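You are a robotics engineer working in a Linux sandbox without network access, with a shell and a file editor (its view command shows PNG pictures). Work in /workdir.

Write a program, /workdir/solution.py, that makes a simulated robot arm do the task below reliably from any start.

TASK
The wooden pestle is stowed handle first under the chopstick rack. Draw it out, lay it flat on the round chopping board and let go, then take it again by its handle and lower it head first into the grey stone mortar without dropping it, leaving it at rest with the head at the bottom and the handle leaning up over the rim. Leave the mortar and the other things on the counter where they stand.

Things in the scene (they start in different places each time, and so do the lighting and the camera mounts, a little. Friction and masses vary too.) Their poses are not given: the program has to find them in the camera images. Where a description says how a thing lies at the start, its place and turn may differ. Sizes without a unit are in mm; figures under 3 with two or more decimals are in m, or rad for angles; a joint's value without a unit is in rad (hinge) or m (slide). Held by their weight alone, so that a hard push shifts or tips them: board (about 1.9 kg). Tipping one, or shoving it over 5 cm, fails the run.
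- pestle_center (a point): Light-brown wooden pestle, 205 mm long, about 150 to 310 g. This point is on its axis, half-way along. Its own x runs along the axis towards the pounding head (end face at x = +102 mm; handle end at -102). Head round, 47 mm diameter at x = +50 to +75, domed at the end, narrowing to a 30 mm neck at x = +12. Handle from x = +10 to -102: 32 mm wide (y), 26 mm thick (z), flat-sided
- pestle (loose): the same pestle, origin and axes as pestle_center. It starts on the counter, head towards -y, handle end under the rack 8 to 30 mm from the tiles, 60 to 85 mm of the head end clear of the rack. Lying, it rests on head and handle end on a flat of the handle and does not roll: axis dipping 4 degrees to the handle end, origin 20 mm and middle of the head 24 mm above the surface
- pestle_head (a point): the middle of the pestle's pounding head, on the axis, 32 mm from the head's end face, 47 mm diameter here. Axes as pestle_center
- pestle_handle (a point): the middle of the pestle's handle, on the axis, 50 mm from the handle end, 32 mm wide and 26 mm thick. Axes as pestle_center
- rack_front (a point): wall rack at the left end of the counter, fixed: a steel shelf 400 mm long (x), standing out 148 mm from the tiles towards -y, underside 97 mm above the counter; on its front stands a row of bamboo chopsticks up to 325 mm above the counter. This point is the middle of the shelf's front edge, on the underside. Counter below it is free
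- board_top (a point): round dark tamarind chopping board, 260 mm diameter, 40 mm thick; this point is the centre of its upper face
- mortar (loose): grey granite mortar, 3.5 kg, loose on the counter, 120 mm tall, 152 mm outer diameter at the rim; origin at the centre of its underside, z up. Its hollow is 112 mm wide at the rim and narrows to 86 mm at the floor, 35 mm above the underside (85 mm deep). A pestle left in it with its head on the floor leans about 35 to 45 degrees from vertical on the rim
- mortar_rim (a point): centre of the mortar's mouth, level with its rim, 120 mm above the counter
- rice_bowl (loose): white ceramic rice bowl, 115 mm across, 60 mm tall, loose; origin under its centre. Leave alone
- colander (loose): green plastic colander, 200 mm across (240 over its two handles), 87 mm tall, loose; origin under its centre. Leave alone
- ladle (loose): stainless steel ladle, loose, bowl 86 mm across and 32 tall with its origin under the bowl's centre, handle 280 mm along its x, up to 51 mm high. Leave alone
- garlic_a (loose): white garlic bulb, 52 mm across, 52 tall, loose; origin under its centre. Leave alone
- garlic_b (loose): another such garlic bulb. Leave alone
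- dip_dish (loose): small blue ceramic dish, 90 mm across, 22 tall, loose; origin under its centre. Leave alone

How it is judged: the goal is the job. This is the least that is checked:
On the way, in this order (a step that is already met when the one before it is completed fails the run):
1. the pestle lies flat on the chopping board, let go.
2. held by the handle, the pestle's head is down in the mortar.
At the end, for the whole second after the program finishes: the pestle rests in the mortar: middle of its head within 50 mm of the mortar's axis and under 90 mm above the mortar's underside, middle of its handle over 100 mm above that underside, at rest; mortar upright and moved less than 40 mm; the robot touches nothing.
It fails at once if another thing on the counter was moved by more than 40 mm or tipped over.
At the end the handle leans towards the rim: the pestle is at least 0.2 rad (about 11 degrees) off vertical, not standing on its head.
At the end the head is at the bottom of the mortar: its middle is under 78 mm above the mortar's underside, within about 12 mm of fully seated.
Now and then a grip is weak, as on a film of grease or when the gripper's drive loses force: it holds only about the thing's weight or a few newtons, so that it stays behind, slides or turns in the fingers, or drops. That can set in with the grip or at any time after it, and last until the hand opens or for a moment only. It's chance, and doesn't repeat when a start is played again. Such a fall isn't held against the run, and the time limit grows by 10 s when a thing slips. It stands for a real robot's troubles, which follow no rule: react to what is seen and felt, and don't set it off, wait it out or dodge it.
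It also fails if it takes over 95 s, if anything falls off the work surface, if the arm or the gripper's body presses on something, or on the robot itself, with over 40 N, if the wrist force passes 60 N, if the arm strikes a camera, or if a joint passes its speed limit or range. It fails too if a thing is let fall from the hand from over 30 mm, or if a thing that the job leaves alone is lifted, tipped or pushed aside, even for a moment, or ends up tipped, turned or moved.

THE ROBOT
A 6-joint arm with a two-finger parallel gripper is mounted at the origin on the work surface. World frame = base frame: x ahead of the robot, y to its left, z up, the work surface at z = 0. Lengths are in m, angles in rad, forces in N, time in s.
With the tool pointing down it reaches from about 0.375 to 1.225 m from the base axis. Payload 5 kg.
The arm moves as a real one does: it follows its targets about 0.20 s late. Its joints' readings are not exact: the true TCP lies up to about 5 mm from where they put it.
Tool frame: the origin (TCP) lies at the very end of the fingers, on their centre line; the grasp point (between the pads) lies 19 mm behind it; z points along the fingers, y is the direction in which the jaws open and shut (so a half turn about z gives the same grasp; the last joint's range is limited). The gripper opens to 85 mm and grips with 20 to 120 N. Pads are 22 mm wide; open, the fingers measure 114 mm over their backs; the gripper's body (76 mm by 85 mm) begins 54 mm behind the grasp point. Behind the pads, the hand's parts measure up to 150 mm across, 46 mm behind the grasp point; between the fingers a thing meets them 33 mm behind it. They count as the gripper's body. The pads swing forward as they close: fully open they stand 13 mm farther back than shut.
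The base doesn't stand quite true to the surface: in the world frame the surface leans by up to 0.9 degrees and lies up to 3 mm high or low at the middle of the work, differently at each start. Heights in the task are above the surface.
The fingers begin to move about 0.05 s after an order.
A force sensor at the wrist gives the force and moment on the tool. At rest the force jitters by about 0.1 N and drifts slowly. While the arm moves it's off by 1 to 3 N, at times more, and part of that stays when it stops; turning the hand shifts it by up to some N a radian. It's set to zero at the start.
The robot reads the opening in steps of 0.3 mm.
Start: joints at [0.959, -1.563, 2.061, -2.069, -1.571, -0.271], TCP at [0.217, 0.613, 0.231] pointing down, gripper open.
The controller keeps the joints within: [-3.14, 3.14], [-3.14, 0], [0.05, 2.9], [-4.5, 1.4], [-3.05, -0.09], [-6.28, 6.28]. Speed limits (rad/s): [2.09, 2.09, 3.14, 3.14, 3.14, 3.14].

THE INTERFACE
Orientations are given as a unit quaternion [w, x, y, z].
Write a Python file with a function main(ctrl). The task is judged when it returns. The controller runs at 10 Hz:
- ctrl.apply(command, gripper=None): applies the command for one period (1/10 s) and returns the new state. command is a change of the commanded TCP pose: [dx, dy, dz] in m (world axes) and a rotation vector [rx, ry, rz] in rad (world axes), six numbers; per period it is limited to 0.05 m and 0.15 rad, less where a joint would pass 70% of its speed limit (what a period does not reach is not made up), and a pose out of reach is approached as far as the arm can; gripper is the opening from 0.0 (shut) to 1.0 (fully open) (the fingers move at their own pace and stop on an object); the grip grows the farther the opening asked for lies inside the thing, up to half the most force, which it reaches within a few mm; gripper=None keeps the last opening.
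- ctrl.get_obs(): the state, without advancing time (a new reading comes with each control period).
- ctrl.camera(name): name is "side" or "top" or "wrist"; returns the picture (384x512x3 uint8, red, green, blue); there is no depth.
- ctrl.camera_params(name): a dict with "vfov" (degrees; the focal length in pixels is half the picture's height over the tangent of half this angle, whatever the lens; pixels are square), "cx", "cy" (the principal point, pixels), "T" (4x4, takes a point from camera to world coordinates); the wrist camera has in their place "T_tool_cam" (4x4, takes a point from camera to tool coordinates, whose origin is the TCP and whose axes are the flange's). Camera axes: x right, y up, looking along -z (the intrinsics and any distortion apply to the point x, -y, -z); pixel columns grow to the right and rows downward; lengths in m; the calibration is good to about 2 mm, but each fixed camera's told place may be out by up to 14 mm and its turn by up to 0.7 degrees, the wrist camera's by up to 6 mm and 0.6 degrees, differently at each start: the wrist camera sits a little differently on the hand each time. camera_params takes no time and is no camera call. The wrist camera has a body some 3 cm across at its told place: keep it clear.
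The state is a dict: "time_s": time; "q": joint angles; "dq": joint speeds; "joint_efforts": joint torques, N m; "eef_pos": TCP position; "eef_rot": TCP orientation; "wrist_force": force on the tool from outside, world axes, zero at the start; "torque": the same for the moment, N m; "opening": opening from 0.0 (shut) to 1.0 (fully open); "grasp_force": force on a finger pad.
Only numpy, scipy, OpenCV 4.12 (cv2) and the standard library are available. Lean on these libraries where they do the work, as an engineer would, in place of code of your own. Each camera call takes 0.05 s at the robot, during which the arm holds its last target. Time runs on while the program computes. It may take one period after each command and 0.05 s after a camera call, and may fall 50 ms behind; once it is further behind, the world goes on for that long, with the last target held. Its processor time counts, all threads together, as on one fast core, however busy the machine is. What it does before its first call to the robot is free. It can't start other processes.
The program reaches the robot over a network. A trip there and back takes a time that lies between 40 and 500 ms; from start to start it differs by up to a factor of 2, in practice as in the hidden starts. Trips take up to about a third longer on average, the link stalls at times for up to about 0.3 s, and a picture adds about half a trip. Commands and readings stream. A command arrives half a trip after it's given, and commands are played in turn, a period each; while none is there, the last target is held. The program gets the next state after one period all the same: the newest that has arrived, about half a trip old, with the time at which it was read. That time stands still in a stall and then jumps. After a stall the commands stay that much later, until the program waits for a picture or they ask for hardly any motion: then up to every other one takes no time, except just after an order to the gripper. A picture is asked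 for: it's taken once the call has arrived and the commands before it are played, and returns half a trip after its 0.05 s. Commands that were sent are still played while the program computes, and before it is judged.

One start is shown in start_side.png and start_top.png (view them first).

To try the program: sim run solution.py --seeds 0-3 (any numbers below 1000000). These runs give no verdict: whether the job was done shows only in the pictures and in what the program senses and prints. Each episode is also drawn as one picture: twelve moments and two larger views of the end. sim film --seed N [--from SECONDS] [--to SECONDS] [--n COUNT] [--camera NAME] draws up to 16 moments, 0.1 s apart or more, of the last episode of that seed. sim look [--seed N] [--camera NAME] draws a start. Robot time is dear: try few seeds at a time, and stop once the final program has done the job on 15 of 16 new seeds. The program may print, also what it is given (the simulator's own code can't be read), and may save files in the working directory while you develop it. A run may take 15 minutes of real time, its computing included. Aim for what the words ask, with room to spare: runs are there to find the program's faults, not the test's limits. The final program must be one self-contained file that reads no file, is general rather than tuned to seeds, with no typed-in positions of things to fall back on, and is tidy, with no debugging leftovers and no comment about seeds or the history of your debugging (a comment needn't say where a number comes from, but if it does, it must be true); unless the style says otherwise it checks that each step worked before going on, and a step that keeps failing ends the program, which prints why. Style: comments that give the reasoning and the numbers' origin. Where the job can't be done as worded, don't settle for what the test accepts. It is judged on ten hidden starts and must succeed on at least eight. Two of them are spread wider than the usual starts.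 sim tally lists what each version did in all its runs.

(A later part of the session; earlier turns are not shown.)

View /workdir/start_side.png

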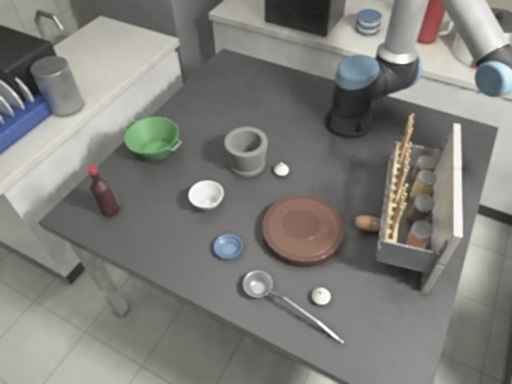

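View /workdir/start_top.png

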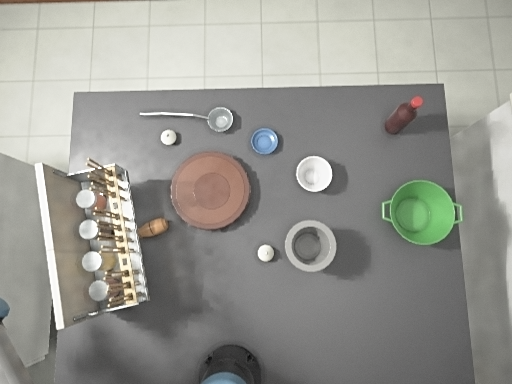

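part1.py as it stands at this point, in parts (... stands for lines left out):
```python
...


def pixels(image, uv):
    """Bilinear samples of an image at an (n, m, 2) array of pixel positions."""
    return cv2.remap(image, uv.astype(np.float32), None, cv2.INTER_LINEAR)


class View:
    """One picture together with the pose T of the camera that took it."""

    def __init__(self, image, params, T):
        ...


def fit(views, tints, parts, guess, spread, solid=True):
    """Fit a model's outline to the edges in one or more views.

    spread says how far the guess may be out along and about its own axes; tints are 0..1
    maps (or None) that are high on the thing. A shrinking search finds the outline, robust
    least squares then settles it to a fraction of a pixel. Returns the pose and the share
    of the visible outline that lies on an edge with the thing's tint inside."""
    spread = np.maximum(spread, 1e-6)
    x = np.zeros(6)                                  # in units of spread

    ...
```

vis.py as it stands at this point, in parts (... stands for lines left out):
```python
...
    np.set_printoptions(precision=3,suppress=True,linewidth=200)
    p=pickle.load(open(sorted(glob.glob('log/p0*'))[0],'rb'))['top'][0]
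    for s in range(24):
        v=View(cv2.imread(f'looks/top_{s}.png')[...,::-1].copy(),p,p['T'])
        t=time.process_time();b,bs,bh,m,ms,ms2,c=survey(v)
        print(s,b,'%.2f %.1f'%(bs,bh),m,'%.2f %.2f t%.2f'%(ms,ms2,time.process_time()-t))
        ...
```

```bash
cd /workdir; cat > solution.py <<'E'
"""Draw the pestle from under the rack, lay it on the board, and set it in the mortar.

The top camera gives rough places. The wrist camera, calibrated on the finger pads, then
fits the outlines of board, mortar and pestle to about 2 mm. Heights come from those fits
and not from touch: a fingertip on the board measured over 30 N/mm, so with the delay of
arm and link even a 10 mm/s probe passes the 60 N limit.

The hand never rolls, so its pose is (x, y, z, yaw, lean). Its x axis, the camera's side,
always points to the pestle's head; a positive lean tips the hand's body towards the head.
Sizes of things are those of the task description unless a comment says otherwise.
"""
import cv2
import numpy as np
from scipy.optimize import least_squares
from scipy.spatial.transform import Rotation
from scipy.stats import qmc, theilslopes

MM = 1e-3
DEG = np.pi / 180
UP = np.array([0.0, 0.0, 1.0])
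ATTEMPTS = 4                    # per step; more would not fit in the time allowed


class Setback(Exception):
    """A step did not work; the pestle is to be found and taken again."""


class GiveUp(Exception):
    """The job cannot go on."""


# ---------------------------------------------------------------- geometry

def pose(position=(0, 0, 0), yaw=0.0, dip=0.0, roll=0.0):
    """4x4 pose whose x axis heads towards yaw and points down by dip."""
    T = np.eye(4)
    T[:3, :3] = Rotation.from_euler("ZYX", [yaw, dip, roll]).as_matrix()
    T[:3, 3] = position
    return T


def apply(T, points):
    return np.asarray(points) @ T[:3, :3].T + T[:3, 3]


def yaw_of(T):
    return np.arctan2(T[1, 0], T[0, 0])


def dip_of(T):
    return -np.arcsin(np.clip(T[2, 0], -1, 1))


def heading(yaw):
    return np.array([np.cos(yaw), np.sin(yaw), 0.0])


def bearing(v):
    return np.arctan2(v[1], v[0])


def across(a, b):
    """Horizontal distance."""
    return np.linalg.norm((a - b)[..., :2], axis=-1)


def on_axis(pestle, x):
    return apply(pestle, [x, 0, 0])


def pestle_at(point, x, yaw, dip):
    """Pose of a pestle whose axis passes through point at its own x."""
    return pose(point, yaw, dip) @ pose([-x, 0, 0])


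def hand_matrix(hand):
    return pose(hand[:3], hand[3], hand[4], np.pi)


def backed(hand, distance):
    """The hand pose drawn back along its fingers."""
    return np.r_[hand[:3] - distance * hand_matrix(hand)[:3, 2], hand[3:]]


def raised(hand, height):
    return hand + [0, 0, height, 0, 0]


# ------------------------------------------------------------------ models
# Each model is a list of convex parts, written in mm.

def circle(radius, z, n=48):
    a = np.linspace(0, 2 * np.pi, n, endpoint=False)
    return np.c_[radius * np.cos(a), radius * np.sin(a), np.full(n, z)] * MM


def box(xs, ys, zs):
    return np.array([(x, y, z) for x in xs for y in ys for z in zs]) * MM


# The dome of the head, the bevels and the pads' thickness and rounded corners were judged
# from wrist pictures. Round things are drawn as polygons, 0.5 % under their stated radius.
HEAD_PROFILE = [(102.5, 12.5), (92, 21), (75, 23.5), (50, 23.5), (12, 15)]
PESTLE = [np.vstack([circle(r, x, 32)[:, [2, 0, 1]] for x, r in HEAD_PROFILE]),
          np.vstack([box((-102.5, 10), (-16, 16), (-9, 9)), box((-102.5, 10), (-12, 12), (-13, 13))])]
PESTLE_ON_EDGE = [part[:, [0, 2, 1]] for part in PESTLE]
BOARD = [np.vstack([circle(125, 0), circle(129.3, -5), circle(129.3, -35)])]
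MORTAR_RIM = [circle(75.6, 0), circle(55.7, 0)]
OPEN_PADS = [np.vstack([box((-x, x), (s * 42.5, s * 50), (z, -50)) for x, z in ((8, -13), (10.1, -13.9), (11, -16))])
             for s in (-1, 1)]

TIP_X, HEAD_X, END_X = 102.5 * MM, 70 * MM, -102.5 * MM
HEAD_HEIGHT, LYING_DIP = 24 * MM, -4 * DEG
BOARD_RADIUS, BOARD_HEIGHT = 130 * MM, 40 * MM
MORTAR_RADIUS, MORTAR_HEIGHT, MORTAR_DEPTH = 76 * MM, 120 * MM, 85 * MM
SHELF_HEIGHT, RACK_HEIGHT = 97 * MM, 325 * MM

# Balls (x, y, z, radius; tool frame) around camera, knuckles, gripper body and wrist.
HAND_BALLS = np.array([(72, -23, -143, 20), (0, -55, -65, 20), (0, 55, -65, 20), (0, 0, -115, 45),
                       (0, 0, -170, 45), (0, 0, -230, 50), (0, 0, -290, 60)]) * MM


def hand_hulls(opening, pads=True):
    """Convex parts (tool frame) that cover what the hand hides from the wrist camera."""
    gap, tip = 42.5 * opening, -13 * opening ** 2.5         # the pads swing back as they open
    hulls = [box((-20, 20), (-45, 45), (-85, -120))]
    for s in (-1, 1):
        hulls.append(np.vstack([box((-14, 14), (s * (gap + 2), s * (gap + 30)), (tip - 42,)),
                                box((-20, 20), (s * 8, s * 70), (-95,))]))
        hulls.append(box((-8, 8), (s * (gap + 9), s * (gap + 15)), (tip - 12, tip - 50)))
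        if pads:
            hulls.append(box((-11, 11), (s * gap, s * (gap + 7.5)), (tip, tip - 50)))
    return hulls


# ------------------------------------------------------------------ vision

def disc(radius):
    return cv2.getStructuringElement(cv2.MORPH_ELLIPSE, (2 * radius + 1,) * 2)


def ramp(x, zero, one):
    return np.clip((x - zero) / (one - zero), 0, 1)


def pixels(image, uv):
    """Bilinear samples of an image at an (n, m, 2) array of pixel positions."""
    return cv2.remap(image, uv.astype(np.float32, copy=False), None, cv2.INTER_LINEAR)


# Map of the counter within the arm's working range, 3 mm a cell.
CELL = 3 * MM
GRID = np.dstack(np.meshgrid(np.arange(0.1, 1.0, CELL), np.arange(-0.7, 0.65, CELL))).astype(np.float32)


class View:
    """One picture together with the pose T of the camera that took it."""

    def __init__(self, image, params, T):
        self.T = T
        self.focal = image.shape[0] / 2 / np.tan(params["vfov"] * DEG / 2)
        self.centre = np.array([params["cx"], params["cy"]])
        self.rgb = cv2.GaussianBlur(image.astype(np.float32) / 255, (0, 0), 0.7)
        hue, saturation, value = cv2.split(cv2.cvtColor(self.rgb, cv2.COLOR_RGB2HSV))
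        self.hue = np.where(hue > 180, hue - 360, hue)
        # 0..1 for brown. In the pictures wood is over 0.3 saturated, counter and hand under 0.2.
        self.wood = ramp(saturation, 0.15, 0.30) * ramp(value, 0.1, 0.2) * (np.abs(self.hue - 25) < 35)
        self.clear = np.zeros(image.shape[:2], np.uint8)
        self.clear[4:-4, 4:-4] = 1

    def project(self, points):
        q = (np.asarray(points) - self.T[:3, 3]) @ self.T[:3, :3]
        return self.centre + self.focal * q[..., :2] * [1, -1] / np.maximum(-q[..., 2:], 0.01)

    def hide(self, hulls):
        """Mark what lies behind these convex parts, and 3 pixels more, as unseen."""
        for points in hulls:
            hull = cv2.convexHull(self.project(points).astype(np.int32))
            cv2.fillConvexPoly(self.clear, hull, 0)
            cv2.polylines(self.clear, [hull], True, 0, 7)

    def plan(self, image, z):
        """An image of this view's size, laid out on GRID as if all of it stood at height z."""
        return pixels(image, self.project(np.dstack([GRID, np.full(GRID.shape[:2], z)])))

    def board_hue(self, board):
        return np.median(pixels(self.hue, self.project(board + circle(80, 0))[None]))

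    def pale_wood(self, board_hue):
        """0..1 for pestle and bamboo, which measured 10 degrees or more yellower than the board."""
        return (self.wood * ramp(self.hue - board_hue, 2, 6)).astype(np.float32)


def best_cell(score, z):
    _, best, _, (column, row) = cv2.minMaxLoc(score)
    return np.r_[GRID[row, column], z], best


def spot_board(view):
    """Centre of the board-sized disc that is fullest of brown."""
    kernel = disc(int(BOARD_RADIUS / CELL)).astype(np.float32)
    centre, filled = best_cell(cv2.filter2D(view.plan(view.wood, BOARD_HEIGHT), -1, kernel / kernel.sum()), BOARD_HEIGHT)
    if filled < 0.7:
        raise GiveUp("the top camera shows no chopping board")
    return centre


def spot_mortar(view):
    """Grey on grey, so go by shape: the place where edges follow both circles of the rim."""
    grey = np.log(view.plan(view.rgb[..., 1].copy(), MORTAR_HEIGHT) + 0.04)
    gx, gy = cv2.Sobel(grey, -1, 1, 0, scale=1 / 8), cv2.Sobel(grey, -1, 0, 1, scale=1 / 8)
    size = (np.hypot(gx, gy) + 0.015) ** 2
    cos2, sin2 = (gx * gx - gy * gy) / size, 2 * gx * gy / size     # doubled angle: either contrast counts
    x, y = np.meshgrid(*[np.arange(-28, 29) * CELL] * 2)
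    angle, scores = 2 * np.arctan2(y, x), []
    for radius in (MORTAR_RADIUS, 56 * MM):
        ring = np.exp(-0.5 * ((np.hypot(x, y) - radius) / (2.2 * MM)) ** 2)
        ring /= ring.sum()
        scores.append(cv2.filter2D(cos2, -1, ring * np.cos(angle)) + cv2.filter2D(sin2, -1, ring * np.sin(angle)))
    centre, score = best_cell(np.minimum(*scores), MORTAR_HEIGHT)
    if score < 0.35:
        raise GiveUp("the top camera shows no mortar")
    return centre


def blobs(mask):
    """Masks of the blobs over 20 mm wide and over 1500 mm2: chopsticks are thinner."""
    count, labels, stats, _ = cv2.connectedComponentsWithStats(cv2.morphologyEx(mask.astype(np.uint8), cv2.MORPH_OPEN, disc(3)))
    return [labels == i for i in range(1, count) if stats[i, cv2.CC_STAT_AREA] * CELL ** 2 > 1500 * MM ** 2]


def long_axis(blob):
    """The two ends of a blob's long axis."""
    points = GRID[blob].astype(float)
    middle, axis = points.mean(0), np.linalg.eigh(np.cov(points.T))[1][:, 1]
    along = (points - middle) @ axis
    return middle + along.min() * axis, middle + along.max() * axis


def spot_stowed_pestle(view, board):
    """Pose of the pestle under the rack, and the direction in which the rack faces."""
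    pale = view.plan(view.pale_wood(view.board_hue(board)), HEAD_HEIGHT) > 0.7

    def lone(blob):
        """A head (about 4300 mm2 in the pictures) has bare counter round it; rack wood has more wood."""
        around = cv2.dilate(blob.astype(np.uint8), disc(9)) > cv2.dilate(blob.astype(np.uint8), disc(3))
        return -pale[around].mean() - 0.3 * abs(np.log(blob.sum() * CELL ** 2 / (4300 * MM ** 2))) \
            - 0.5 * across(GRID[blob].mean(0), board[:2])

    found = blobs(pale)
    if not found:
        raise GiveUp("the top camera shows no pestle")
    head = max(found, key=lone)
    tip, root = sorted(long_axis(head), key=lambda end: end[1])          # the head is towards -y
    pestle = pestle_at(np.r_[tip, HEAD_HEIGHT], TIP_X, bearing(tip - root), LYING_DIP)

    # The foremost bamboo to either side of the pestle runs parallel to the shelf's edge.
    bamboo = GRID[pale & (cv2.dilate(head.astype(np.uint8), disc(3)) == 0)]
    ahead, aside = ((bamboo - root) @ pose(yaw=yaw_of(pestle))[:2, :2]).T
    strips = [(y, ahead[(np.abs(aside - y) < 5 * MM) & (np.abs(ahead) < 0.15)]) for y in np.arange(-0.2, 0.2, 0.01)]
    front = np.array([(xs.max(), y) for y, xs in strips if len(xs)])
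    if len(front) < 8:
        raise GiveUp("the top camera shows no rack over the pestle")
    return pestle, heading(yaw_of(pestle) - np.arctan(theilslopes(*front.T)[0]))


def outline(view, parts, T, solid):
    """Points about 4 pixels apart on the outline of convex parts at pose T: their place on
    the model and their outward normal in the picture. Parts of a solid hide each other."""
    flat = [view.project(apply(T, part)).astype(np.float32) for part in parts]
    rings = [cv2.convexHull(uv, returnPoints=False)[:, 0] for uv in flat]
    points, normals = [], []
    for k, (part, uv, ring) in enumerate(zip(parts, flat, rings)):
        ring = np.r_[ring, ring[0]]
        side = np.diff(uv[ring], axis=0)
        length = np.linalg.norm(side, axis=1) + 1e-3
        run = np.r_[0, np.cumsum(length)]
        at = np.arange(0, run[-1], max(4, run[-1] / 200))
        i = np.searchsorted(run[:-1], at, side="right") - 1
        share = ((at - run[i]) / length[i])[:, None]
        P = part[ring[i]] * (1 - share) + part[ring[i + 1]] * share
        seen = view.project(apply(T, P))
        keep = pixels(view.clear, seen[None])[0] > 0
        for j in range(len(parts)):
            if solid and j != k:
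                hull = flat[j][rings[j]]
                keep &= np.array([cv2.pointPolygonTest(hull, tuple(p), True) < -1 for p in seen])
        points.append(P[keep])
        normals.append((side[i] * [-1, 1] / length[i, None])[keep, ::-1])
    return np.vstack(points), np.vstack(normals)


def edge_strength(inner, outer):
    """Colour step between samples, relative to their brightness so that shade counts alike."""
    step = inner - outer
    return np.sqrt(np.einsum("...k,...k", step, step)) / (inner[..., 1] + outer[..., 1] + 0.3)


TRIALS = 2 * qmc.Sobol(5, seed=1).random(1024) - 1


def fit(views, tints, parts, guess, shift, yaw=0.0, dip=0.0, about=0.0, solid=True):
    """Fit a model's outline to the edges in one or more views.

    The guess may be out by shift (mm along its own axes) and by yaw and dip (degrees, about
    its own x = about). tints are 0..1 maps (or None) that are high on the thing. Colour
    bleeds over outlines, so it only guides a shrinking search; robust least squares on the
    edges then settles the pose. Returns the pose and its support, the share of the visible
    outline that lies on an edge with the thing's tint inside."""
    spread = np.r_[np.multiply(shift, MM), yaw * DEG, dip * DEG]
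    before, after = guess @ pose([about, 0, 0]), pose([-about, 0, 0])
    x = np.zeros(5)                                  # in units of the spread

    def placed(x):
        d = x * spread
        return before @ pose(d[:3], d[3], d[4]) @ after

    def outlines():
        found = [(view, tint, *outline(view, parts, placed(x), solid)) for view, tint in zip(views, tints)]
        return [f for f in found if len(f[2]) >= 12]

    for width, gap in ((1, 3), (0.5, 2.5), (0.25, 2), (0.12, 1.5)):
        trials = np.vstack([np.zeros(5), TRIALS * width])
        score = -0.02 * ((x + trials) ** 2).sum(1)
        for view, tint, P, normal in outlines():
            thin = slice(None, None, len(P) // 80 + 1)
            P, normal = P[thin], normal[thin].astype(np.float32)
            uv = view.project(apply(placed(x), P))
            slope = np.array([view.project(apply(placed(x + 0.1 * e), P)) - uv for e in np.eye(5)]) / 0.1
            moved = (uv + np.tensordot(trials, slope, 1)).astype(np.float32)
            inner, outer = moved - gap * normal, moved + gap * normal
            strength = edge_strength(pixels(view.rgb, inner), pixels(view.rgb, outer))
            score += (strength / (strength + 0.1)).mean(1)
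            if tint is not None:
                score += (pixels(tint, inner - 2 * normal) - pixels(tint, outer + 2 * normal)).mean(1)
        x = x + trials[np.argmax(score)]

    def misses(x):
        T = placed(x)
        return np.concatenate([((view.project(apply(T, P)) - edge) * normal).sum(1) for view, P, normal, edge in edges])

    for reach in (4, 3, 2):
        offsets = np.arange(-reach, reach + 0.01, 0.25)
        edges, weight = [], []
        for view, tint, P, normal in outlines():
            uv = view.project(apply(placed(x), P))
            line = uv[:, None] + offsets[:, None] * normal[:, None]
            strength = edge_strength(pixels(view.rgb, line - normal[:, None]), pixels(view.rgb, line + normal[:, None]))
            peak = np.argmax(strength * np.exp(-0.5 * (offsets / reach) ** 2), axis=1)
            tinted = 1 if tint is None else ramp(pixels(tint, (uv - 4 * normal)[None])[0], 0, 0.3)
            weight = np.r_[weight, tinted * ramp(strength[np.arange(len(P)), peak], 0.01, 0.06)]
            edges.append((view, P, normal, uv + offsets[peak, None] * normal))
        if not edges:
            return guess, 0.0
        # The pull towards the guess is split ten ways so that the robust loss does not cut it off.
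        x = least_squares(lambda x: np.r_[weight * misses(x), np.tile(0.4 * x, 10)], x,
                          loss="cauchy", f_scale=0.8, max_nfev=8).x
    return placed(x), float(np.mean((np.abs(misses(x)) < 1.3) & (weight > 0.3)))


# ------------------------------------------------------------------ motion

# Speeds (m/s, rad/s). FAST stays under the 0.05 m and 0.15 rad a period that are followed.
FAST, CARRY, NEAR, CREEP = (0.32, 1.1), (0.18, 0.8), (0.08, 0.5), (0.015, 0.2)
PERIOD = 0.1
STROKE = 85 * MM
BUMP = 10.0                     # N; above the pestle's weight plus the sensor's 3 N error in motion


class Arm:
    """Streams smooth paths and watches the wrist force and the grip on the way."""

    def __init__(self, ctrl):
        self.ctrl = ctrl
        self.state = ctrl.get_obs()
        self.target = self.measured()
        self.hand = np.r_[self.target[:3, 3], yaw_of(self.target), dip_of(self.target)]
        self.gripped = None     # opening at which the pestle was gripped

    def measured(self):
        T = pose(self.state["eef_pos"])
        T[:3, :3] = Rotation.from_quat(self.state["eef_rot"], scalar_first=True).as_matrix()
        return T

    def width(self):
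        return self.state["opening"] * STROKE

    def step(self, hand, width=None):
        T = hand_matrix(hand)
        turn = Rotation.from_matrix(T[:3, :3] @ self.target[:3, :3].T).as_rotvec()
        self.state = self.ctrl.apply(np.r_[T[:3, 3] - self.target[:3, 3], turn], None if width is None else width / STROKE)
        self.hand, self.target = hand, T

    def wait(self, periods, width=None):
        for _ in range(periods):
            self.step(self.hand, width)

    def lost(self):
        return self.gripped is not None and self.width() < self.gripped - 8 * MM

    def move(self, *legs, width=None):
        """Follow legs of (hand pose, speed) without stopping between them."""
        path, times = [self.hand], [0.0]
        for hand, (speed, turn_rate) in legs:
            hand = np.array(hand, float)
            # Turn the short way, unless that leaves the yaws for which the last joint has range.
            hand[3] = path[-1][3] + (hand[3] - path[-1][3] + np.pi) % (2 * np.pi) - np.pi
            hand[3] += 2 * np.pi * (int(hand[3] < -1.5 * np.pi) - int(hand[3] > np.pi))
            change = hand - path[-1]
            times.append(times[-1] + max(np.linalg.norm(change[:3]) / speed, np.linalg.norm(change[3:]) / turn_rate, 1e-3))
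            path.append(hand)
        # A mean over three periods eases the start, the corners and the stop.
        ticks = np.arange(-PERIOD, times[-1] + 3 * PERIOD, PERIOD)
        samples = np.column_stack([np.convolve(np.interp(ticks, times, column), np.ones(3) / 3, "valid") for column in np.transpose(path)])
        force, trail = self.state["wrist_force"], [self.hand]
        for hand in samples:
            self.step(hand, width)
            trail.append(hand)
            if self.lost():
                raise Setback("the pestle slipped out of the fingers")
            if np.linalg.norm(self.state["wrist_force"] - force) > BUMP:
                for hand in trail[-2:-12:-1]:       # the reading is up to a second behind the commands
                    self.step(hand)
                raise Setback("the hand or the pestle bumped into something")

    def arrived(self):
        miss = np.linalg.inv(self.target) @ self.measured()
        return np.linalg.norm(miss[:3, 3]) < 0.7 * MM and Rotation.from_matrix(miss[:3, :3]).magnitude() < 0.2 * DEG

    def settle(self):
        """Wait for the arm to stand at its target. What the controller's speed limit cut from a
        command is not made up by itself, so if the arm stands elsewhere, send the rest."""
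        for _ in range(3):
            for _ in range(15):
                if self.arrived():
                    return
                self.wait(1)
            goal, self.target = self.hand, self.measured()
            yaw = goal[3] + (yaw_of(self.target) - goal[3] + np.pi) % (2 * np.pi) - np.pi
            self.hand = np.r_[self.target[:3, 3], yaw, dip_of(self.target)]
            self.move((goal, NEAR))
        raise GiveUp("the arm does not reach its target")

    def picture(self):
        """A wrist picture taken at rest."""
        self.wait(3)            # the arm runs 0.2 s behind; the picture itself waits for the link
        image = self.ctrl.camera("wrist")
        self.state = self.ctrl.get_obs()
        if not self.arrived():
            self.settle()
            image = self.ctrl.camera("wrist")
            self.state = self.ctrl.get_obs()
        return image

    def grip(self, low, high):
        """Close the fingers and check that they stop on something between low and high wide."""
        before = np.inf
        for _ in range(25):
            self.wait(1, 0.0)
            if self.state["grasp_force"] > 15 and abs(self.width() - before) < 0.5 * MM or self.width() < low:
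                break
            before = self.width()
        if not low < self.width() < high or self.state["grasp_force"] < 15:
            raise Setback("no firm grip: %.0f mm wide, %.0f N" % (self.width() / MM, self.state["grasp_force"]))
        self.gripped = self.width()

    def release(self):
        """Ease the grip, so that the pestle sinks the last millimetres between the pads, then open."""
        start, self.gripped = self.width(), None
        for change in (-2, -1, 0, 1, 2, 4):
            self.wait(1, max(start + change * MM, 0))
        wide = min(max(start + 22 * MM, 55 * MM), STROKE)
        for _ in range(20):
            self.wait(1, wide)
            if self.width() > wide - 8 * MM:
                return
        raise GiveUp("the gripper does not open")


# --------------------------------------------------------------------- job

# Where the fingers' centre line crosses the pestle's axis, how far the TCP goes past the axis
# (the lowest pad corner then stays 5 mm or more above the surface), and the opening to come with.
HEAD_GRIP = (62 * MM, 15 * MM, 68 * MM)         # middle of the head's straight part
HANDLE_GRIP = (-55 * MM, 9 * MM, 55 * MM)
HEAD_LEANS = np.array([35, 20, 45, 5]) * DEG    # best first; 35 keeps the body off both shelf and board
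HANDLE_LEANS = np.array([-22, -10, 5, 20]) * DEG  # from square to the pestle; -22 keeps the head in view
# Dipping 53 degrees with the head 8 mm past the mortar's axis, the pestle is about 5 mm from
# the rim and 9 mm from the wall: close to how it rests, so it hardly moves when let go.
SEAT_DIP, SEAT_OFFSET = 53 * DEG, 8 * MM
GAP = 2.5 * MM                  # left under the pestle at release, for the error of the fits
SUPPORT = 0.55                  # least support for a fit to be believed


class Job:
    def __init__(self, ctrl):
        self.ctrl = ctrl
        self.arm = Arm(ctrl)
        self.lens = ctrl.camera_params("wrist")
        self.mount = np.array(self.lens["T_tool_cam"])
        self.shape = PESTLE
        self.board = self.mortar = self.board_hue = None        # centres of the top face and the rim
        self.rack_front = self.rack_normal = None
        self.pestle = None      # latest pose in the world
        self.held = None        # pose in the tool frame while it is gripped
        self.grip_x = None
        self.seated_by_hand = False

    # ---- seeing

    def view(self, image, tool, opening):
        view = View(image, self.lens, tool @ self.mount)
        view.hide([apply(tool, hull) for hull in hand_hulls(opening)])
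        return view

    def look(self):
        return self.view(self.arm.picture(), self.arm.measured(), self.arm.state["opening"])

    @staticmethod
    def above(point, yaw, height):
        """Upright hand pose that has point in the free upper half of the wrist picture."""
        return np.r_[point - 0.04 * heading(yaw) + height * UP, yaw, 0]

    def survey(self):
        """Find everything from the top, then measure mortar and board with the wrist camera."""
        arm, params = self.arm, self.ctrl.camera_params("top")
        top = View(self.ctrl.camera("top"), params, np.array(params["T"]))
        board, mortar = spot_board(top), spot_mortar(top)
        pestle, self.rack_normal = spot_stowed_pestle(top, board)
        yaw = yaw_of(pestle)

        # The hand starts behind the rack: straight up, and over it with 95 mm to spare.
        high = RACK_HEIGHT + 95 * MM
        arm.move((raised(arm.hand, high + 0.02 - arm.hand[2]), FAST),
                 (np.r_[board[:2], high, (arm.hand[3] + yaw) / 2, 0], FAST),
                 (self.above(mortar, yaw, 0.1), FAST))
        mortar_shot = arm.picture(), arm.measured(), arm.state["opening"]

        # Low over the board the grey pads stand out against brown. Where they appear tells how
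        # the camera sits on the hand, which is otherwise uncertain by 6 mm.
        low = np.r_[apply(pose(board, yaw), [0.03, 0.02, 0.05]), yaw, 0]
        arm.move((raised(low, 0.08), FAST), (low, CARRY))
        image = arm.picture()
        view = View(image, self.lens, self.mount)
        view.hide(hand_hulls(1.0, pads=False))
        pads, support = fit([view], [1 - view.wood], OPEN_PADS, pose(), (8, 7, 6))
        if support > SUPPORT:
            self.mount = np.linalg.inv(pads) @ self.mount
        else:
            print("The finger pads were not recognised: using the wrist camera's told place.")

        view = self.view(image, arm.measured(), 1.0)
        found, support = fit([view], [view.wood], BOARD, pose(board), (30, 30, 12))
        if support < SUPPORT:
            raise GiveUp("the wrist camera does not confirm the board")
        self.board = found[:3, 3]
        self.board_hue = view.board_hue(self.board + 0.03 * heading(yaw))

        # The top camera is out by much the same everywhere: correct its finds by its error on the board.
        error = self.board - board
        found, support = fit([self.view(*mortar_shot)], [None], MORTAR_RIM, pose(mortar + error), (18, 18, 12), solid=False)
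        if support < SUPPORT:
            raise GiveUp("the wrist camera does not confirm the mortar")
        self.mortar = found[:3, 3]
        self.pestle = pose(error) @ pestle
        self.rack_front = on_axis(self.pestle, TIP_X - 60 * MM)     # the least that is clear of the shelf

    def fit_pestle(self, views, guess, shift, yaw, dip, about=0.0, shape=None):
        tints = [view.pale_wood(self.board_hue) for view in views]
        return fit(views, tints, shape or self.shape, guess, shift, yaw, dip, about)

    def surface(self, point, margin=0.0):
        """Height of the board or the counter under a point."""
        return self.board[2] - BOARD_HEIGHT * (across(point, self.board) > BOARD_RADIUS + margin)

    def resting(self, tip, yaw):
        """How a pestle would rest whose head ends at tip."""
        if across(tip, self.mortar) < 0.06:
            return self.seat(yaw, 47 * DEG, 12 * MM, 0)
        head, end = (np.r_[tip[:2], 0] - (TIP_X - x) * heading(yaw) for x in (HEAD_X, END_X))
        head[2] = self.surface(head) + HEAD_HEIGHT
        return pestle_at(head, HEAD_X, yaw, LYING_DIP - np.arcsin((self.surface(head) - self.surface(end)) / (HEAD_X - END_X)))

    def find_pestle(self):
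        """Search from above, near where the pestle was last, for however it lies now."""
        last = on_axis(self.pestle, 0.02)
        for height in (0.25, 0.4):
            spot = np.r_[last[:2], 0] + max(0.17 - self.rack_gap(last), 0) * self.rack_normal
            self.travel(self.above(spot, self.arm.hand[3], height), STROKE)
            view = self.look()
            pale = view.plan(view.pale_wood(self.board_hue) * view.clear, 0.05) > 0.6
            pale &= (GRID - self.rack_front[:2]) @ self.rack_normal[:2] > -0.03       # not the chopsticks
            guesses = []
            for blob in sorted(blobs(pale), key=np.sum)[-2:]:
                a, b = long_axis(blob)
                guesses += [self.resting(np.r_[tip, 0], bearing(tip - root)) for tip, root in ((a, b), (b, a))]
                if across(np.r_[(a + b) / 2, 0], self.mortar) < MORTAR_RADIUS:
                    guesses.append(self.seat(bearing(self.mortar[:2] - (a + b) / 2), 75 * DEG, -10 * MM, 0))
            fits = [self.fit_pestle([view], guess, (20, 15, 15), 10, 12, HEAD_X) for guess in guesses]
            if fits:
                guess = max(fits, key=lambda f: f[1])[0]
                fits = [(*self.fit_pestle([view], guess, (8, 5, 8), 4, 6, shape=shape), shape) for shape in (PESTLE, PESTLE_ON_EDGE)]
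                pestle, support, shape = max(fits, key=lambda f: f[1])
                if support > SUPPORT:
                    self.pestle, self.shape = pose(pestle[:3, 3], yaw_of(pestle), dip_of(pestle)), shape
                    return
        raise GiveUp("the pestle is nowhere to be seen")

    def check_hold(self):
        """Measure how the pestle sits in the fingers. Returns how far its head end has dipped
        and how far the gripped place has slid since the last measurement."""
        view, tool = self.look(), self.arm.measured()
        if self.arm.lost():
            raise Setback("the pestle slipped out of the fingers")
        expected, pivot = tool @ self.held, pose([self.grip_x, 0, 0])
        pestle, support = self.fit_pestle([view], expected, (6, 2, 6), 0, 6, self.grip_x)
        if support < 0.75:
            # In a weak grip the long end sinks, and the pestle may slide the same way.
            for turn in -np.sign(self.grip_x) * np.array([12, 26, 40, 54]) * DEG:
                guess = expected @ pivot @ pose([-np.sign(self.grip_x) * 5 * MM, 0, 0], dip=turn) @ np.linalg.inv(pivot)
                pestle, support = max((pestle, support), self.fit_pestle([view], guess, (20, 2, 10), 0, 9, self.grip_x), key=lambda f: f[1])
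        if support < SUPPORT:
            raise Setback("the pestle is not where it should be in the fingers")
        self.pestle, self.held = pestle, np.linalg.inv(tool) @ pestle
        change = np.linalg.inv(expected) @ pestle
        return dip_of(change), np.linalg.norm(on_axis(change, self.grip_x) - [self.grip_x, 0, 0])

    def lies_on_board(self):
        return (abs(dip_of(self.pestle) - LYING_DIP) < 5 * DEG
                and abs(on_axis(self.pestle, HEAD_X)[2] - self.board[2] - HEAD_HEIGHT) < 10 * MM
                and all(across(on_axis(self.pestle, x), self.board) < BOARD_RADIUS for x in (HEAD_X, END_X)))

    def in_mortar(self):
        head = on_axis(self.pestle, HEAD_X)
        return across(head, self.mortar) < 45 * MM and head[2] < self.mortar[2]

    def rests_in_mortar(self):
        depth = self.mortar[2] - on_axis(self.pestle, HEAD_X)[2]        # 53 mm when seated
        return self.in_mortar() and depth > 42 * MM and 30 * DEG < dip_of(self.pestle) < 75 * DEG

    # ---- planning

    def rack_gap(self, points):
        """How far points lie in front of the rack."""
        return (points - self.rack_front) @ self.rack_normal

    def room(self, hand):
        """Least clearance of the hand from rack, mortar and board, and of the wrist from the
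        0.28 m circle round the base inside which the arm is folded too tightly."""
        centres, radii = apply(hand_matrix(hand), HAND_BALLS[:, :3]), HAND_BALLS[:, 3]
        z = centres[:, 2]
        gaps = [(self.rack_gap(centres), np.maximum(SHELF_HEIGHT - z, z - RACK_HEIGHT)),
                (across(centres, self.mortar) - MORTAR_RADIUS, z - self.mortar[2]),
                (across(centres, self.board) - BOARD_RADIUS, z - self.board[2])]
        clear = min((np.linalg.norm(np.maximum(gap, 0), axis=0) - radii).min() for gap in gaps)
        return min(clear, across(centres[-1], 0) - 0.28)

    @staticmethod
    def grasp(pestle, grip, lean):
        x, past, _ = grip
        return backed(np.r_[on_axis(pestle, x), yaw_of(pestle), lean], -past)

    def hand_for(self, pestle):
        """The hand pose that puts the held pestle at a pose."""
        T = pestle @ np.linalg.inv(self.held)
        return np.r_[T[:3, 3], yaw_of(T), dip_of(T)]

    def laid(self, yaw):
        return pestle_at(self.board + HEAD_X * heading(yaw) + HEAD_HEIGHT * UP, HEAD_X, yaw, LYING_DIP)

    def laying_yaw(self):
        """The turn on the board that leaves room for both grips, with least turning from the present one."""
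        def merit(yaw):
            pestle = self.laid(yaw)
            second = self.grasp(pestle, HANDLE_GRIP, LYING_DIP + HANDLE_LEANS[0])
            room = min(self.room(hand) for hand in (raised(self.hand_for(pestle), 0.0), second, backed(second, 0.1)))
            return min(room, 30 * MM) - 5 * MM * abs(yaw - self.arm.hand[3])
        return max(self.arm.hand[3] + np.arange(-120, 121, 10) * DEG, key=merit)

    def seat(self, yaw, dip, offset, gap):
        """Pose with the head offset past the mortar's axis and gap above its floor."""
        pestle = pestle_at(self.mortar + offset * heading(yaw), HEAD_X, yaw, dip)
        lowest = apply(pestle, PESTLE[0])[:, 2].min()
        return pose((self.mortar[2] - MORTAR_DEPTH + gap - lowest) * UP) @ pestle

    # ---- acting

    def travel(self, hand, width=None):
        """Move the empty hand: back off along the fingers, and pass over the mortar if it is near."""
        start = self.arm.hand
        off = backed(start, 0.06) if start[2] < self.surface(start[:3]) + 0.045 or self.in_mortar() and start[2] < 0.2 else start
        if off is not start:
            self.arm.move((off, CARRY))
        legs = [(hand, FAST)]
        safe = self.mortar[2] + (0.11 if self.in_mortar() else 0.04)
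        line = np.linspace(off[:3], hand[:3], 20)
        if np.any((across(line, self.mortar) < 0.17) & (line[:, 2] < safe)):
            legs[:0] = [(raised(end, max(safe - end[2], 0)), FAST) for end in (off, hand)]
        self.arm.move(*legs, width=width)

    def take(self, grip, leans, low, high):
        """Close in on the pestle along the fingers, measuring it from two distances, and grip it."""
        rooms = [self.room(self.grasp(self.pestle, grip, lean)) for lean in leans]
        lean = leans[np.argmax(np.minimum(rooms, 0))]
        if max(rooms) < -15 * MM:
            raise GiveUp("the pestle lies where the hand has no room")
        # A pestle that lies flat has a known dip; leaving that out steadies the fit.
        flat = abs(dip_of(self.pestle) - LYING_DIP) < 3 * DEG
        views = []
        for distance, shift, turn in ((0.14, (15, 15, 10), 10), (0.06, (5, 5, 5), 3)):
            self.travel(backed(self.grasp(self.pestle, grip, lean), distance), STROKE)
            views.append(self.look())
            guess = pose(self.pestle[:3, 3], yaw_of(self.pestle), LYING_DIP if flat else dip_of(self.pestle))
            pestle, support = self.fit_pestle(views, guess, shift, turn, 1 if flat else turn, grip[0])
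            if support < SUPPORT:
                raise Setback("the pestle is not where it was expected")
            self.pestle = pestle
        hand = self.grasp(self.pestle, grip, lean)
        self.arm.move((backed(hand, 0.045), NEAR), (backed(hand, 0.008), NEAR), (hand, (0.03, 0.2)), width=grip[2])
        self.grip_x = grip[0]
        self.arm.grip(low, high)
        # Closing centres the pestle between the pads and squares it to them.
        self.held = np.linalg.inv(hand_matrix(hand)) @ pestle_at(on_axis(self.pestle, grip[0]), grip[0], hand[3], dip_of(self.pestle))

    def let_go(self):
        self.arm.settle()
        self.pestle = self.arm.measured() @ self.held
        self.arm.release()
        self.held = None

    def draw_out(self):
        """Slide the pestle out head up, along its own axis. At 17 degrees, with the axis 58 mm high
        at the shelf's edge, it clears both the shelf and a board 30 mm from its head by about 15 mm."""
        yaw, end = yaw_of(self.pestle), on_axis(self.pestle, END_X)
        under = -self.rack_gap(end) / max(heading(yaw) @ self.rack_normal, 0.5)
        if under < -20 * MM:
            lifted = pose((self.board[2] + 0.035 - min(end[2], on_axis(self.pestle, HEAD_X)[2] - 0.01)) * UP) @ self.pestle
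            self.arm.move((self.hand_for(lifted), NEAR))
            return
        edge = end + under * heading(yaw)
        edge[2] = min(end[2] - 13 * MM, self.board[2] - BOARD_HEIGHT + 5 * MM) + 58 * MM
        # Tipping brings the hand's body nearer the rack, so deep under it, pull while tipping.
        pull = np.clip(under - 0.115, 0, 0.025)
        tipped, out = (self.hand_for(pestle_at(edge, END_X + left, yaw, -17 * DEG)) for left in (under - pull, min(-20 * MM, under)))
        self.arm.move((tipped, (0.06, 0.3)), (out, (0.12, 0.5)))

    def lay_on_board(self):
        """First half of the job: take the pestle by its head and lay it on the board."""
        self.take(HEAD_GRIP, HEAD_LEANS, 40 * MM, 53 * MM)
        self.draw_out()
        turned, slid = self.check_hold()
        if abs(turned) > 10 * DEG or slid > 10 * MM:
            raise Setback("the pestle moved in the fingers")
        # 35 mm over the board the pestle passes above the garlic, and the camera above the mortar.
        laid = self.laid(self.laying_yaw())
        over = raised(self.hand_for(laid), 0.035)
        level = np.r_[self.arm.hand[:2], max(over[2], self.arm.hand[2]), self.arm.hand[3], over[4]]
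        self.arm.move((level + 0.15 * (over - level) * [1, 1, 1, 0, 0], CARRY), (over, CARRY))
        turned, slid = self.check_hold()
        if abs(turned) > 10 * DEG or slid > 10 * MM:
            raise Setback("the pestle moved in the fingers")
        down = self.hand_for(laid)
        self.arm.move((raised(down, 8 * MM), NEAR), (raised(down, GAP), CREEP))
        self.let_go()
        self.travel(self.above(self.board, down[3], 0.13), STROKE)
        pestle, support = self.fit_pestle([self.look()], laid, (12, 12, 5), 8, 3)
        if support < SUPPORT:
            raise Setback("the pestle is not where it was laid")
        self.pestle = pestle

    def set_in_mortar(self):
        """Second half: take the pestle by its handle and lower it head first into the mortar."""
        inside = self.in_mortar()
        self.take(HANDLE_GRIP, min(dip_of(self.pestle), 50 * DEG) + HANDLE_LEANS, 20 * MM, 42 * MM)
        if inside:
            yaw = yaw_of(self.pestle)
            self.arm.move((raised(self.arm.hand, 0.02), NEAR), (raised(self.hand_for(self.seat(yaw, SEAT_DIP, SEAT_OFFSET, 0)), 0.03), NEAR))
        else:
            self.arm.move((raised(self.arm.hand, 0.025), NEAR))
            turned, slid = self.check_hold()
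            if abs(turned) > 6 * DEG or slid > 10 * MM:
                raise Setback("the pestle did not come up with the hand")
            # Head away from the base, which stretches the arm. The pestle rises and tips in place
            # first, high enough to pass the rim even if it swings down to hang from the fingers.
            yaw = bearing(self.mortar)
            over = self.hand_for(self.seat(yaw, SEAT_DIP, SEAT_OFFSET, 0))
            over[2] = self.mortar[2] + 0.165
            start = self.arm.hand
            self.arm.move((raised(start, 0.06), CARRY), (np.r_[start[:2], over[2], start[3], (start[4] + over[4]) / 2], CARRY), (over, CARRY))
        self.check_hold()
        self.lower_into_mortar(yaw)
        self.travel(self.above(self.mortar - 0.02 * heading(yaw), yaw, 0.15), STROKE)
        pestle, support = self.fit_pestle([self.look()], self.seat(yaw, 48 * DEG, 12 * MM, 0), (10, 12, 12), 10, 8, HEAD_X)
        if support < SUPPORT:
            raise Setback("the pestle is not where it was set down")
        self.pestle = pestle

    def held_dip(self):
        """The held pestle's dip; unlike dip_of it runs on past the vertical."""
        axis = (self.arm.target @ self.held)[:3, 0]
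        return np.arctan2(-axis[2], axis @ heading(self.arm.hand[3]))

    def lower_into_mortar(self, yaw):
        """Lower the pestle in two stages, each planned from how it sits in the fingers then."""
        for gap in (0.025, GAP):
            hanging = self.held_dip() > SEAT_DIP + 12 * DEG
            # One that has swung down may still hang freely, so it goes in as it hangs.
            hand = self.hand_for(self.seat(yaw, self.held_dip(), 0, gap) if hanging else self.seat(yaw, SEAT_DIP, SEAT_OFFSET, gap))
            if gap > GAP:
                self.arm.move((np.r_[hand[:2], self.arm.hand[2], hand[3:]], NEAR), (hand, (0.12, 0.5)))
                self.check_hold()
            else:
                self.arm.move((raised(hand, 6 * MM), NEAR), (hand, CREEP))
        self.seated_by_hand = True
        if self.held_dip() > 74 * DEG:
            # Too steep to be sure to lean: draw the hand back, so that the wall holds the head and
            # tips the pestle. The handle would meet the rim with the fingers about 63 mm off the axis.
            self.arm.move((np.r_[self.mortar[:2] - 52 * MM * heading(yaw)[:2], hand[2:]], (0.04, 0.2)))
        self.let_go()

    def put_down(self):
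        """After a setback, free the hand without dropping the pestle: a new grip may be sound."""
        arm = self.arm
        if arm.gripped is not None and not arm.lost():
            try:
                pestle = arm.target @ self.held
                # The pestle pivots in the fingers as its far end lands, so only the gripped place counts.
                place = on_axis(pestle, self.grip_x)
                if across(on_axis(pestle, HEAD_X), self.mortar) < MORTAR_RADIUS:
                    self.lower_into_mortar(arm.hand[3])
                    return
                rest = self.surface(place, 0.02) + (HEAD_HEIGHT if self.grip_x > 0 else 17 * MM) + 2 * GAP
                down = raised(arm.hand, min(rest - place[2], 0))
                arm.move((raised(down, min(8 * MM, arm.hand[2] - down[2])), (0.05, 0.2)), (down, CREEP))
                arm.settle()
            except Setback as why:
                print("While putting the pestle down, %s." % why)
        if self.held is not None:
            self.pestle = arm.measured() @ self.held
        self.held = None
        arm.release()

    def repeat(self, action, done, name):
        for _ in range(ATTEMPTS):
            try:
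                action()
            except Setback as why:
                print("%.1f s: %s." % (self.arm.state["time_s"], why))
                self.put_down()
                self.find_pestle()
            if done():
                print("%.1f s: the pestle is %s." % (self.arm.state["time_s"], name))
                return
        raise GiveUp("after %d attempts the pestle is not %s" % (ATTEMPTS, name))

    def run(self):
        self.survey()
        self.repeat(self.lay_on_board, self.lies_on_board, "flat on the board")
        self.repeat(self.set_in_mortar, lambda: self.seated_by_hand and self.rests_in_mortar(), "resting in the mortar")


def warm_up():
    """Touching fresh memory took seconds of the robot's time, so claim it before the clock
    starts. Freeing one large block first makes the allocator keep the rest for reuse."""
    cv2.setNumThreads(1)
    np.ones(31 * 2 ** 20, np.uint8)
    blocks = [np.ones(2 ** 20, np.uint8) for _ in range(100)]
    del blocks[:-1]
    return blocks


def main(ctrl):
    reserve = warm_up()
    try:
        Job(ctrl).run()
    except (GiveUp, Setback) as why:
        print("Stopped: %s." % why)
    del reserve
E
cat > t2.py <<'E'
from solution import *
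import pickle,glob,time
np.set_printoptions(precision=3,suppress=True,linewidth=200)
r=warm_up()
p=pickle.load(open(sorted(glob.glob('log/p0*'))[0],'rb'))['top'][0]
ims=[]
for s in range(24):
    im=cv2.imread(f'looks/top_{s}.png');t=time.process_time();v=View(im[...,::-1].copy(),p,p['T'])
    b=spot_board(v);m=spot_mortar(v);P,n=spot_stowed_pestle(v,b);t=time.process_time()-t
    print(s,b,m,P[:3,3],'%.0f %.0f t%.2f gap %.3f'%(yaw_of(P)/DEG,bearing(n)/DEG,t,across(on_axis(P,TIP_X),b)-.13))
    f=on_axis(P,.042);d=np.cross(n,UP)*.2
    for pts in ([on_axis(P,TIP_X),on_axis(P,END_X)],[f+d+.08*UP,f-d+.08*UP],b+circle(130,0),m+circle(76,0)): cv2.polylines(im,[v.project(pts).astype(np.int32)],True,(0,255,0))
    ims.append(im[70:330,40:400])
cv2.imwrite('m1.png',np.vstack([np.hstack(ims[i:i+5]) for i in (0,5,10,15,19)]))
E
python3 t2.py
```

View /workdir/m1.png

```text
0 [ 0.568 -0.052  0.04 ] [ 0.577 -0.334  0.12 ] [0.403 0.335 0.017] -95 -97 t0.18 gap 0.204
1 [0.559 0.071 0.04 ] [ 0.502 -0.223  0.12 ] [0.495 0.339 0.017] -69 -77 t0.18 gap 0.045
2 [0.502 0.047 0.04 ] [ 0.505 -0.28   0.12 ] [0.505 0.344 0.017] -137 -124 t0.18 gap 0.108
3 [ 0.526 -0.046  0.04 ] [ 0.376 -0.232  0.12 ] [0.499 0.278 0.017] -91 -89 t0.18 gap 0.094
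4 [ 0.457 -0.037  0.04 ] [ 0.58  -0.271  0.12 ] [0.544 0.266 0.017] -72 -83 t0.18 gap 0.108
5 [0.457 0.038 0.04 ] [ 0.604 -0.181  0.12 ] [0.616 0.317 0.017] -91 -84 t0.18 gap 0.106
6 [0.592 0.035 0.04 ] [ 0.598 -0.325  0.12 ] [0.6   0.333 0.017] -110 -115 t0.18 gap 0.074
7 [ 0.451 -0.037  0.04 ] [ 0.502 -0.319  0.12 ] [0.578 0.367 0.017] -112 -95 t0.18 gap 0.192
8 [ 0.52  -0.007  0.04 ] [ 0.541 -0.256  0.12 ] [0.537 0.39  0.017] -100 -101 t0.17 gap 0.166
9 [ 0.622 -0.001  0.04 ] [ 0.313 -0.286  0.12 ] [0.591 0.321 0.017] -98 -110 t0.18 gap 0.095
10 [0.484 0.071 0.04 ] [ 0.397 -0.199  0.12 ] [0.527 0.33  0.017] -70 -79 t0.18 gap 0.050
11 [ 0.538 -0.007  0.04 ] [ 0.574 -0.388  0.12 ] [0.432 0.312 0.017] -139 -124 t0.18 gap 0.182
12 [0.487 0.008 0.04 ] [ 0.589 -0.217  0.12 ] [0.544 0.328 0.017] -81 -85 t0.18 gap 0.100
13 [ 0.463 -0.001  0.04 ] [ 0.505 -0.319  0.12 ] [0.539 0.333 0.017] -80 -81 t0.17 gap 0.122
14 [ 0.658 -0.085  0.04 ] [ 0.583 -0.301  0.12 ] [0.567 0.314 0.017] -75 -84 t0.17 gap 0.177
15 [ 0.463 -0.076  0.04 ] [ 0.61  -0.364  0.12 ] [0.519 0.313 0.017] -97 -103 t0.17 gap 0.161
16 [ 0.595 -0.031  0.04 ] [ 0.58  -0.247  0.12 ] [0.448 0.274 0.017] -64 -75 t0.18 gap 0.106
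17 [0.562 0.035 0.04 ] [ 0.49  -0.358  0.12 ] [0.464 0.329 0.017] -89 -85 t0.17 gap 0.085
18 [ 0.613 -0.07   0.04 ] [ 0.496 -0.397  0.12 ] [0.51  0.356 0.017] -107 -112 t0.18 gap 0.224
19 [0.418 0.02  0.04 ] [ 0.523 -0.223  0.12 ] [0.331 0.318 0.017] -70 -75 t0.17 gap 0.078
20 [ 0.466 -0.085  0.04 ] [ 0.55  -0.355  0.12 ] [0.595 0.296 0.017] -105 -92 t0.17 gap 0.170
21 [ 0.523 -0.07   0.04 ] [ 0.493 -0.382  0.12 ] [0.533 0.38  0.017] -94 -93 t0.17 gap 0.218
22 [0.559 0.032 0.04 ] [ 0.607 -0.283  0.12 ] [0.513 0.31  0.017] -76 -89 t0.17 gap 0.051
23 [ 0.634 -0.052  0.04 ] [ 0.331 -0.304  0.12 ] [0.487 0.377 0.017] -112 -99 t0.17 gap 0.251
```

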